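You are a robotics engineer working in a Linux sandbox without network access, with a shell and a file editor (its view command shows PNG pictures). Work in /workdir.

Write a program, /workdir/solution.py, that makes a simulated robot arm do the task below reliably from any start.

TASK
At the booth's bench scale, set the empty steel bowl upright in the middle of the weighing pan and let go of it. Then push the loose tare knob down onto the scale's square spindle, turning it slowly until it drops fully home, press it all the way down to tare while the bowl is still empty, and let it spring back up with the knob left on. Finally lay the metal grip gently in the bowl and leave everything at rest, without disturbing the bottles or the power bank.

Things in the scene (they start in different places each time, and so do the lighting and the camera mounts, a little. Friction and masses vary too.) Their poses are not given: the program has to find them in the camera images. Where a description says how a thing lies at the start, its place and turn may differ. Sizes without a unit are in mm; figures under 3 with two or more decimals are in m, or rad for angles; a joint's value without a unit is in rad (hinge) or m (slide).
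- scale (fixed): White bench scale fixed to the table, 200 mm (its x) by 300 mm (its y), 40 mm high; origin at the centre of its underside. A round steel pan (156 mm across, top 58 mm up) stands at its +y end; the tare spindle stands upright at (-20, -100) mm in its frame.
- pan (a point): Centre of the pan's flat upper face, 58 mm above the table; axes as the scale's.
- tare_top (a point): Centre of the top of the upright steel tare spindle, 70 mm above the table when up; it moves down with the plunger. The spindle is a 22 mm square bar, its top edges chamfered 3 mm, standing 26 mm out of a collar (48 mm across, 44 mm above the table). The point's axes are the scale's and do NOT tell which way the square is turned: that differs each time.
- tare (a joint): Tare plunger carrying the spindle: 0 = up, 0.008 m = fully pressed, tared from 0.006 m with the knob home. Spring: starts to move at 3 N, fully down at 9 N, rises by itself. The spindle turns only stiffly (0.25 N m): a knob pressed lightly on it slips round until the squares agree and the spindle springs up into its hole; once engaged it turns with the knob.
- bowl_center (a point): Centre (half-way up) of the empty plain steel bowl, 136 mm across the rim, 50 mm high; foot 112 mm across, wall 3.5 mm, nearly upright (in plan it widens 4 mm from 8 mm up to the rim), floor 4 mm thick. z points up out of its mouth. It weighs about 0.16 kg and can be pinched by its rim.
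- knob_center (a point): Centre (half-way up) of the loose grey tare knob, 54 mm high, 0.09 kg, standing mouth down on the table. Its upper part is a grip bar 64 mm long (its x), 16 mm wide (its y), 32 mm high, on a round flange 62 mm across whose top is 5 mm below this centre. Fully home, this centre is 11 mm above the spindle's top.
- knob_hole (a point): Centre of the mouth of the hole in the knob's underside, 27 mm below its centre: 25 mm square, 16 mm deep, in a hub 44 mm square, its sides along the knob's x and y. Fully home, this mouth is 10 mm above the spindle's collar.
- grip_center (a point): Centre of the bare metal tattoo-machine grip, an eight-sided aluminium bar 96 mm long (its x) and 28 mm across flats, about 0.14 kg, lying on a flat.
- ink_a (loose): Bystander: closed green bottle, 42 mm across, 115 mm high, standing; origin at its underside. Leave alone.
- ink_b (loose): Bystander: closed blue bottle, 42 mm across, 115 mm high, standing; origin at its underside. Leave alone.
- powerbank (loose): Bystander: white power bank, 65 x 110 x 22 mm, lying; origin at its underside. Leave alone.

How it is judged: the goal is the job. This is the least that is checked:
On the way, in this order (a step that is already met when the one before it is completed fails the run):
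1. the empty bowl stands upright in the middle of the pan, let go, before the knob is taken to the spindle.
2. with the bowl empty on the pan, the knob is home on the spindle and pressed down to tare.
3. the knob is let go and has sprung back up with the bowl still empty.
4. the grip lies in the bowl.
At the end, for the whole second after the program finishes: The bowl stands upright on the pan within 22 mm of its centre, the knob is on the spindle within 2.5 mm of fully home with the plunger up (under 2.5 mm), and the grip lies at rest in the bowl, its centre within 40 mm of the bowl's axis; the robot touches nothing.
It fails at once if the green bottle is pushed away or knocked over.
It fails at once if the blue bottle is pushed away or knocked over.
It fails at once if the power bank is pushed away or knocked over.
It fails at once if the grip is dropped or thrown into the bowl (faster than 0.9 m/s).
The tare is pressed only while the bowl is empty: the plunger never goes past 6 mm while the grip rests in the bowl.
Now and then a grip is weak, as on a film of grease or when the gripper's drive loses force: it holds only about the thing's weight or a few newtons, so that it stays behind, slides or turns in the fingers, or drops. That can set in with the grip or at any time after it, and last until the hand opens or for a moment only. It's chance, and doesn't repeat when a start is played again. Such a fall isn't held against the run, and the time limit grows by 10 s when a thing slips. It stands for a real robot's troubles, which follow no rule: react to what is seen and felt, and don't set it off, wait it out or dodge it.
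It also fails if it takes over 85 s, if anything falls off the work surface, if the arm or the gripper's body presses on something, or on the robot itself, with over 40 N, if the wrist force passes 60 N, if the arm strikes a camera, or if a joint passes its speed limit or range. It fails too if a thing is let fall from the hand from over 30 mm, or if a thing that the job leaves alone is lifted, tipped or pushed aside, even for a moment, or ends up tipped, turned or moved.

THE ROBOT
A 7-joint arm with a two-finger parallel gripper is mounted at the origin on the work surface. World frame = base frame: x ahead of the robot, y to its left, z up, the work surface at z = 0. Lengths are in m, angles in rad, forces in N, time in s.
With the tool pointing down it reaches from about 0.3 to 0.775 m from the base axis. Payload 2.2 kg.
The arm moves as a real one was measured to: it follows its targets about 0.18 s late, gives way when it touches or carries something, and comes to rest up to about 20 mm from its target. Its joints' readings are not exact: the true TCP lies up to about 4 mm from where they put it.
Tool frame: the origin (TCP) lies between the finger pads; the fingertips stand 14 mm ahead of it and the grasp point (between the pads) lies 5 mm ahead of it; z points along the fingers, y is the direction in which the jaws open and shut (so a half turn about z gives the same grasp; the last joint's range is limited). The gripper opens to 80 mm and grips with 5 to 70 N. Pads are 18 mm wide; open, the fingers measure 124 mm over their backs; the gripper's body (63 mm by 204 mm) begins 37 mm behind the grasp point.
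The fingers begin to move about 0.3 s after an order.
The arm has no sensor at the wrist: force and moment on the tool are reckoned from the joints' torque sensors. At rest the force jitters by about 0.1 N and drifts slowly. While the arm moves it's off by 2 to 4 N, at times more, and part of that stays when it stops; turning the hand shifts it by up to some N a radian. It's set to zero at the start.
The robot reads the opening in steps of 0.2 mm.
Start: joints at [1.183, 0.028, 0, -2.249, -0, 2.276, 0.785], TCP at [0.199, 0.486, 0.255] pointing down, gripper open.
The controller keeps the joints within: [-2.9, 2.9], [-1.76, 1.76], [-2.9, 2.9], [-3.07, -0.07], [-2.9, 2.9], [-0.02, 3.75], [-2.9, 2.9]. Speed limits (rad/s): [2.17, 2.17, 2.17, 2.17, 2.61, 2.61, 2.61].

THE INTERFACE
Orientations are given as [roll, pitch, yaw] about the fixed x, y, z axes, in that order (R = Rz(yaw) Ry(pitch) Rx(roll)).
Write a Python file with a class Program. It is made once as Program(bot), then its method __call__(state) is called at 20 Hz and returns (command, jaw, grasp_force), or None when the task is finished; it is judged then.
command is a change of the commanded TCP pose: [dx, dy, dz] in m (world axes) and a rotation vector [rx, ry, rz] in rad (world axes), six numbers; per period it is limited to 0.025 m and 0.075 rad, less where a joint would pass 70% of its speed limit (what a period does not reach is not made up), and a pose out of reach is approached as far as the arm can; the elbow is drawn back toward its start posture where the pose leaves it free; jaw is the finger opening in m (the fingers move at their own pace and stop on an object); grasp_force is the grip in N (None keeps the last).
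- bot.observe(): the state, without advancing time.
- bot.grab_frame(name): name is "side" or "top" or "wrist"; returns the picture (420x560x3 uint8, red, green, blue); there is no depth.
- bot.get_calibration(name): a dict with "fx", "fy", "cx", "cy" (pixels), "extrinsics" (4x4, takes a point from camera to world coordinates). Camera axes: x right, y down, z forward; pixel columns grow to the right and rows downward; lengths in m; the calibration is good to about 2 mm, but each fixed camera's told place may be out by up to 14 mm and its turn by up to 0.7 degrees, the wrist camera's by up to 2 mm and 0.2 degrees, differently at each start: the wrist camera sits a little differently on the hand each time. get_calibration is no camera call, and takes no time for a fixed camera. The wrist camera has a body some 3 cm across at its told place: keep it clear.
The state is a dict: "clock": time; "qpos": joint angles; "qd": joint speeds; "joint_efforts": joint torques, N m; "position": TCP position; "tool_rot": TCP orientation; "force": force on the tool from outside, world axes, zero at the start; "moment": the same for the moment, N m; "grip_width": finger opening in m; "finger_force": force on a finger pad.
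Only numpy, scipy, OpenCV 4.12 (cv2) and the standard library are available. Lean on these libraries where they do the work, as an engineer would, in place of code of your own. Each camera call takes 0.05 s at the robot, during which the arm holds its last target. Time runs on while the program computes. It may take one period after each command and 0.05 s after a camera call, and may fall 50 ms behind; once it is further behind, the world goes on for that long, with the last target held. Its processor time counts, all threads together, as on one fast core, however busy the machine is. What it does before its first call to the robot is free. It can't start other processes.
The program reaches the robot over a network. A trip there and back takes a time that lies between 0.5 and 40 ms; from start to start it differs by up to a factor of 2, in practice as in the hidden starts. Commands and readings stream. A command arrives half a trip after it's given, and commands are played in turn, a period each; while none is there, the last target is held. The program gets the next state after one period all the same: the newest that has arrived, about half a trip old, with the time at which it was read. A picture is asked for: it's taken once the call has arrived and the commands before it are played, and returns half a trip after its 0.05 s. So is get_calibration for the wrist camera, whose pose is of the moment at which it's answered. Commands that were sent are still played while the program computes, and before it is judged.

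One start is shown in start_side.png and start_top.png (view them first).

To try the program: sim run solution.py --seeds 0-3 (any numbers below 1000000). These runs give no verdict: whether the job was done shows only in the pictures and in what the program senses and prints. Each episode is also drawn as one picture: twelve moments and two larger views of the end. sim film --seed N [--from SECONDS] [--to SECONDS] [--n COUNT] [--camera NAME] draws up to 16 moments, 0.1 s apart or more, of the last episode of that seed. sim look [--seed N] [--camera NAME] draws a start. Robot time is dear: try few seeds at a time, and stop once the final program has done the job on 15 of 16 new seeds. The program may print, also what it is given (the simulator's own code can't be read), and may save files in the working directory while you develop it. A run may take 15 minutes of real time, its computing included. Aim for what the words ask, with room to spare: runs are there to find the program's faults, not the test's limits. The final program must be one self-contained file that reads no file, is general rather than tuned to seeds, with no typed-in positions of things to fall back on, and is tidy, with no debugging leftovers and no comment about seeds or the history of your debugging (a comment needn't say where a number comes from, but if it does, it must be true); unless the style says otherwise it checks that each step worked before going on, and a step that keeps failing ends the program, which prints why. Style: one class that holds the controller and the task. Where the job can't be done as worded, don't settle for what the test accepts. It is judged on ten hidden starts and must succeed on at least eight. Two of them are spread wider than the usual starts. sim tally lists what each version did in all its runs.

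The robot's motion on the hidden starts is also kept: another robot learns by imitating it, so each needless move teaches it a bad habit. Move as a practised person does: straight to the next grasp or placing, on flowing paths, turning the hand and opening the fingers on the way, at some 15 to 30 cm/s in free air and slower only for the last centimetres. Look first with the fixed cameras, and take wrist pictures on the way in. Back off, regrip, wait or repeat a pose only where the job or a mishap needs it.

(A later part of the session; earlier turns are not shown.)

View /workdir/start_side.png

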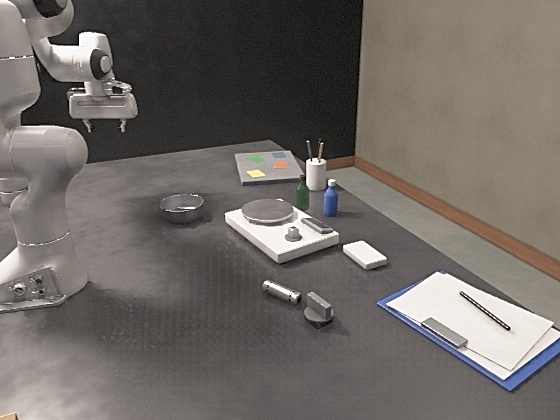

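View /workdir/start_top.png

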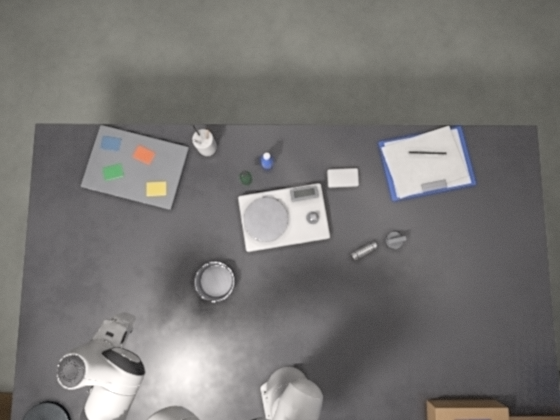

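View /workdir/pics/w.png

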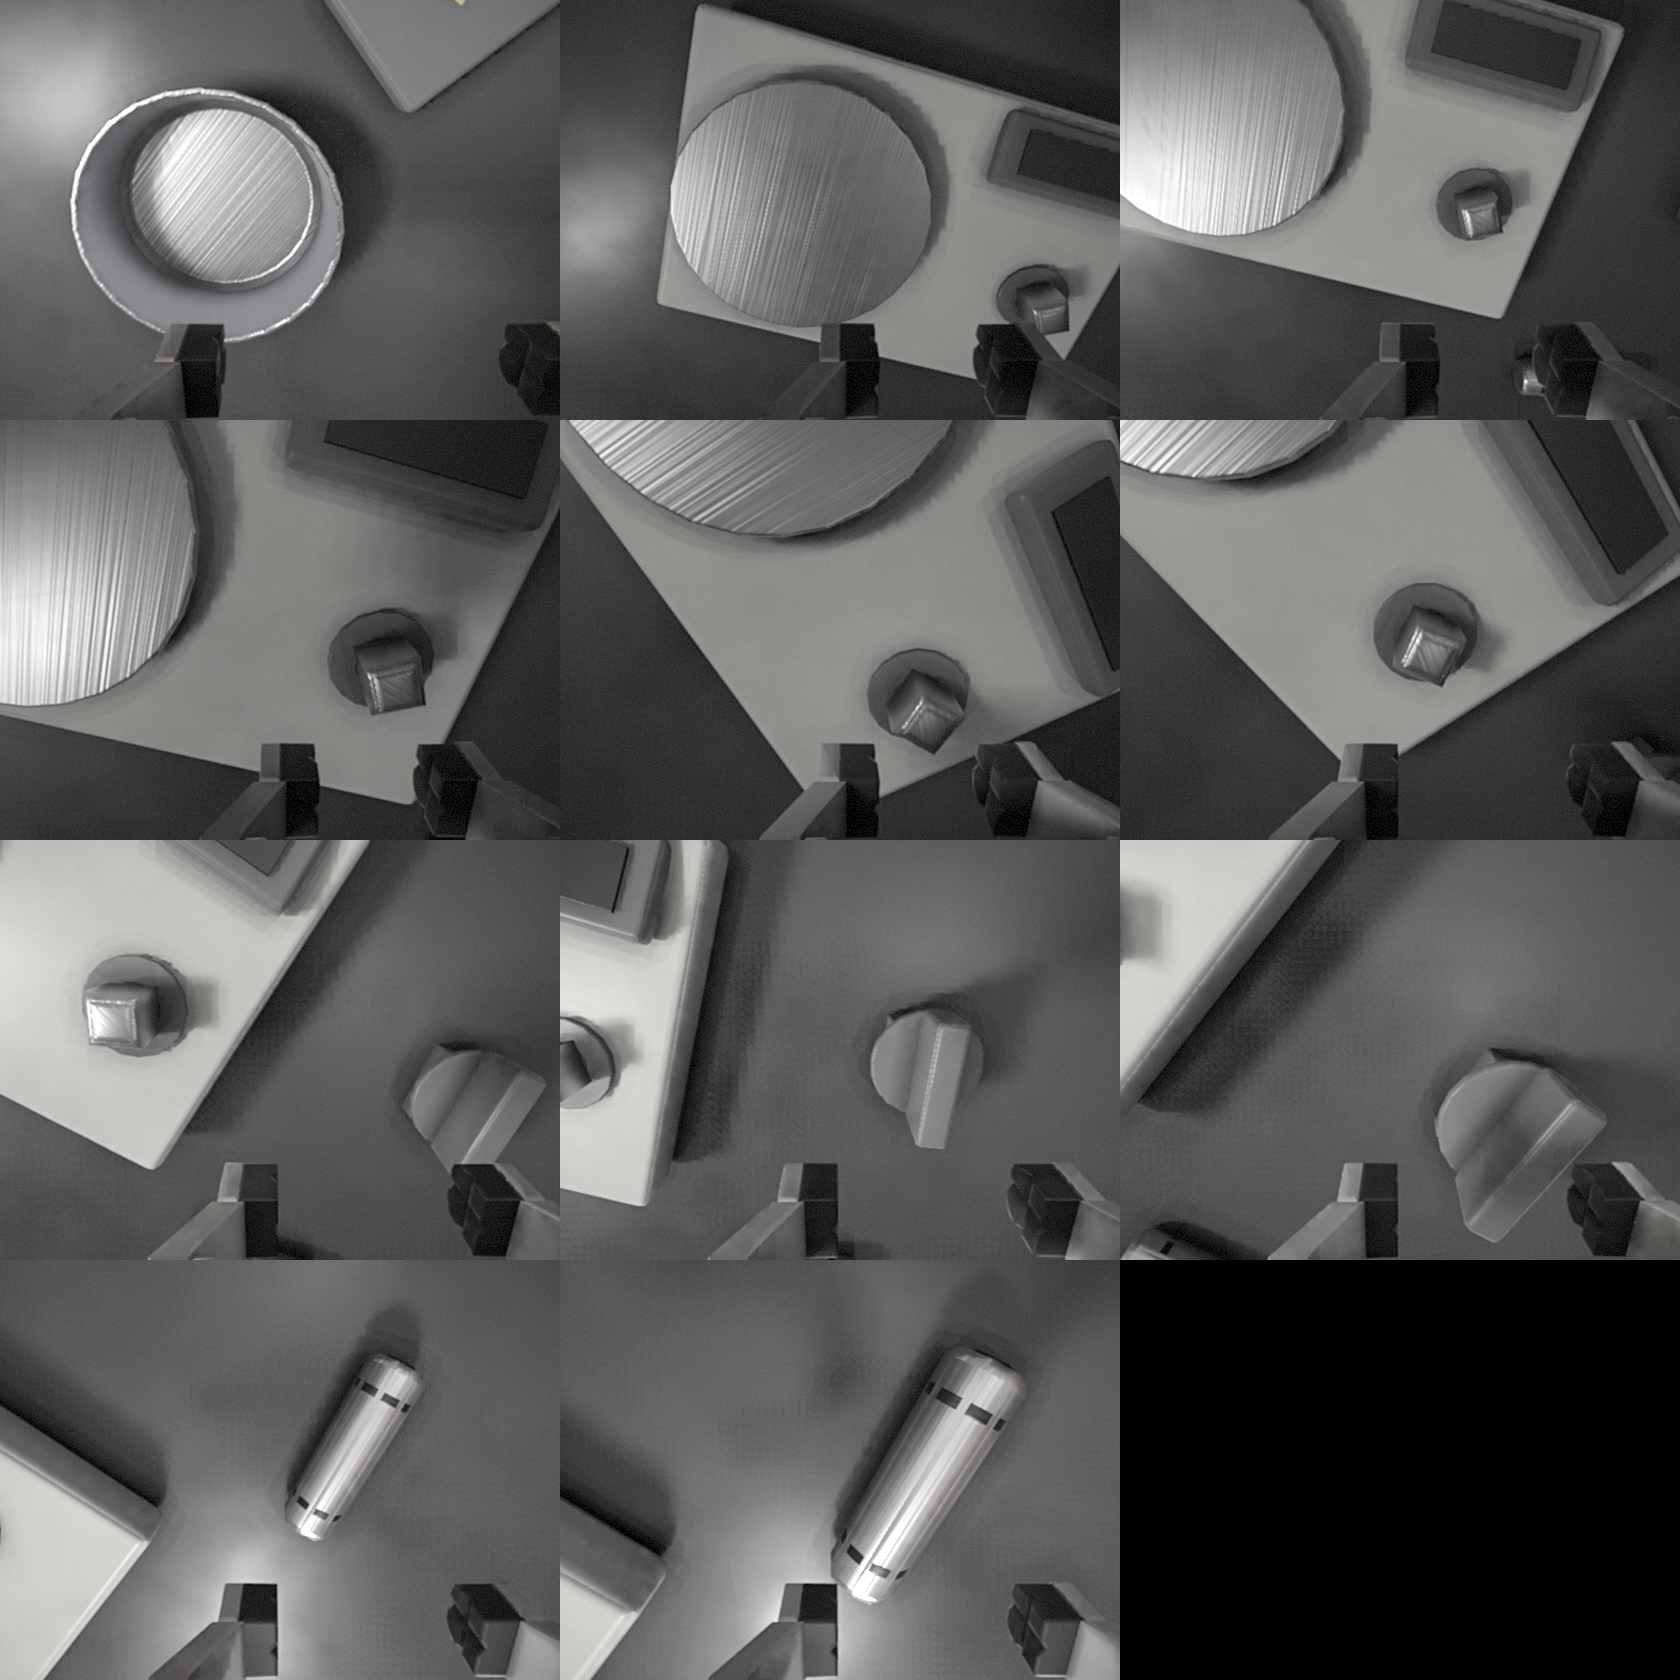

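```bash
cd /workdir; cat > an1.py <<'E'
import pickle,cv2,numpy as np
from scipy.spatial.transform import Rotation as Ro
from scipy.optimize import least_squares
log,pics=pickle.load(open('data/probe1.pkl','rb'))
np.set_printoptions(precision=4,suppress=True,linewidth=200)
for im,c,t0,o,o2 in pics:
    T=np.eye(4);T[:3,:3]=Ro.from_euler('xyz',o2['tool_rot']).as_matrix();T[:3,3]=o2['position']
    X=np.linalg.inv(T)@c['extrinsics']; print(X[:3,3],Ro.from_matrix(X[:3,:3]).as_euler('xyz',degrees=True))
t=np.array([l[0]['clock'] for l in log]); P=np.array([l[0]['position'] for l in log]); C=np.array([l[1] for l in log])
d=np.diff(C,axis=0); n=np.linalg.norm(d,axis=1,keepdims=True); d*=np.minimum(1,.025/np.maximum(n,1e-9)); C=np.vstack([C[0],C[0]+np.cumsum(d,0)])
Y=np.unwrap([l[0]['tool_rot'][2] for l in log]); YC=np.unwrap([Ro.from_rotvec(l[2]).as_euler('xyz')[2] for l in log])
P=np.c_[P,Y*.1]; C=np.c_[C,YC*.1]
tt=np.arange(0,t[-1],.005); idx=np.searchsorted(t,tt,side='right')-1
from scipy import signal
def sim(a,ax):
    dl,w,z=a
    u=np.interp(tt-dl,tt,C[idx,ax])-C[0,ax]
    b,aa=signal.bilinear([w*w],[1,2*z*w,w*w],200)
    return np.interp(t,tt,signal.lfilter(b,aa,u))+C[0,ax]
for ax in range(4):
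    r=least_squares(lambda a:np.diff(sim(a,ax)-P[:,ax]),[.05,10,.8]); e=(sim(r.x,ax)-P[:,ax])*1e3
    print(ax,r.x,r.x[0]+2*r.x[2]/r.x[1],e.std(),e.min(),e.max())
z=[pics[3][0][160:320,300:460],pics[6][0][90:250,50:210],pics[7][0][150:310,290:450],pics[8][0][200:400,300:500],pics[10][0][80:350,220:490],pics[0][0][80:360,70:350]]
z=[cv2.resize(a[...,::-1],(640,640),interpolation=cv2.INTER_CUBIC) for a in z]
cv2.imwrite('pics/w.png',np.vstack([np.hstack(z[:3]),np.hstack(z[3:])]))
E
python3 an1.py
```

View /workdir/pics/w.png

```text
[ 0.0731 -0.0238 -0.0782] [-19.6387   0.0236  90.0799]
[ 0.0731 -0.0237 -0.0782] [-19.6391   0.0328  90.0817]
[ 0.0731 -0.0238 -0.0782] [-19.6392   0.0236  90.0799]
[ 0.0731 -0.0237 -0.0782] [-19.6398   0.0268  90.0796]
[ 0.0732 -0.0238 -0.0782] [-19.6383   0.0232  90.0811]
[ 0.0731 -0.0238 -0.0782] [-19.6388   0.0238  90.0799]
[ 0.0734 -0.026  -0.0781] [-19.6344   0.0184  89.6578]
[ 0.0731 -0.0238 -0.0782] [-19.6422   0.0292  90.0767]
[ 0.0731 -0.0238 -0.0782] [-19.6389   0.0238  90.0801]
[ 0.0731 -0.0238 -0.0782] [-19.6384   0.0239  90.0799]
[ 0.0731 -0.0238 -0.0782] [-19.6386   0.0234  90.0802]
0 [ 0.128  13.4168  0.7113] 0.2340644054473707 4.843063883083594 -19.477861821884268 8.2853386404248
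1 [0.0743 8.5517 0.5439] 0.2015017475640018 3.6179419617983233 -8.64402303597725 10.905995031252724
2 [ 0.1758 13.4251  0.6381] 0.27086512533929796 2.1009869207710206 -2.1460533452097863 8.304446671868915
3 [ 0.0557 10.4397  0.8962] 0.22743289635240643 1.8908237496420701 -3.536845244452219 2.5808880250684507
```

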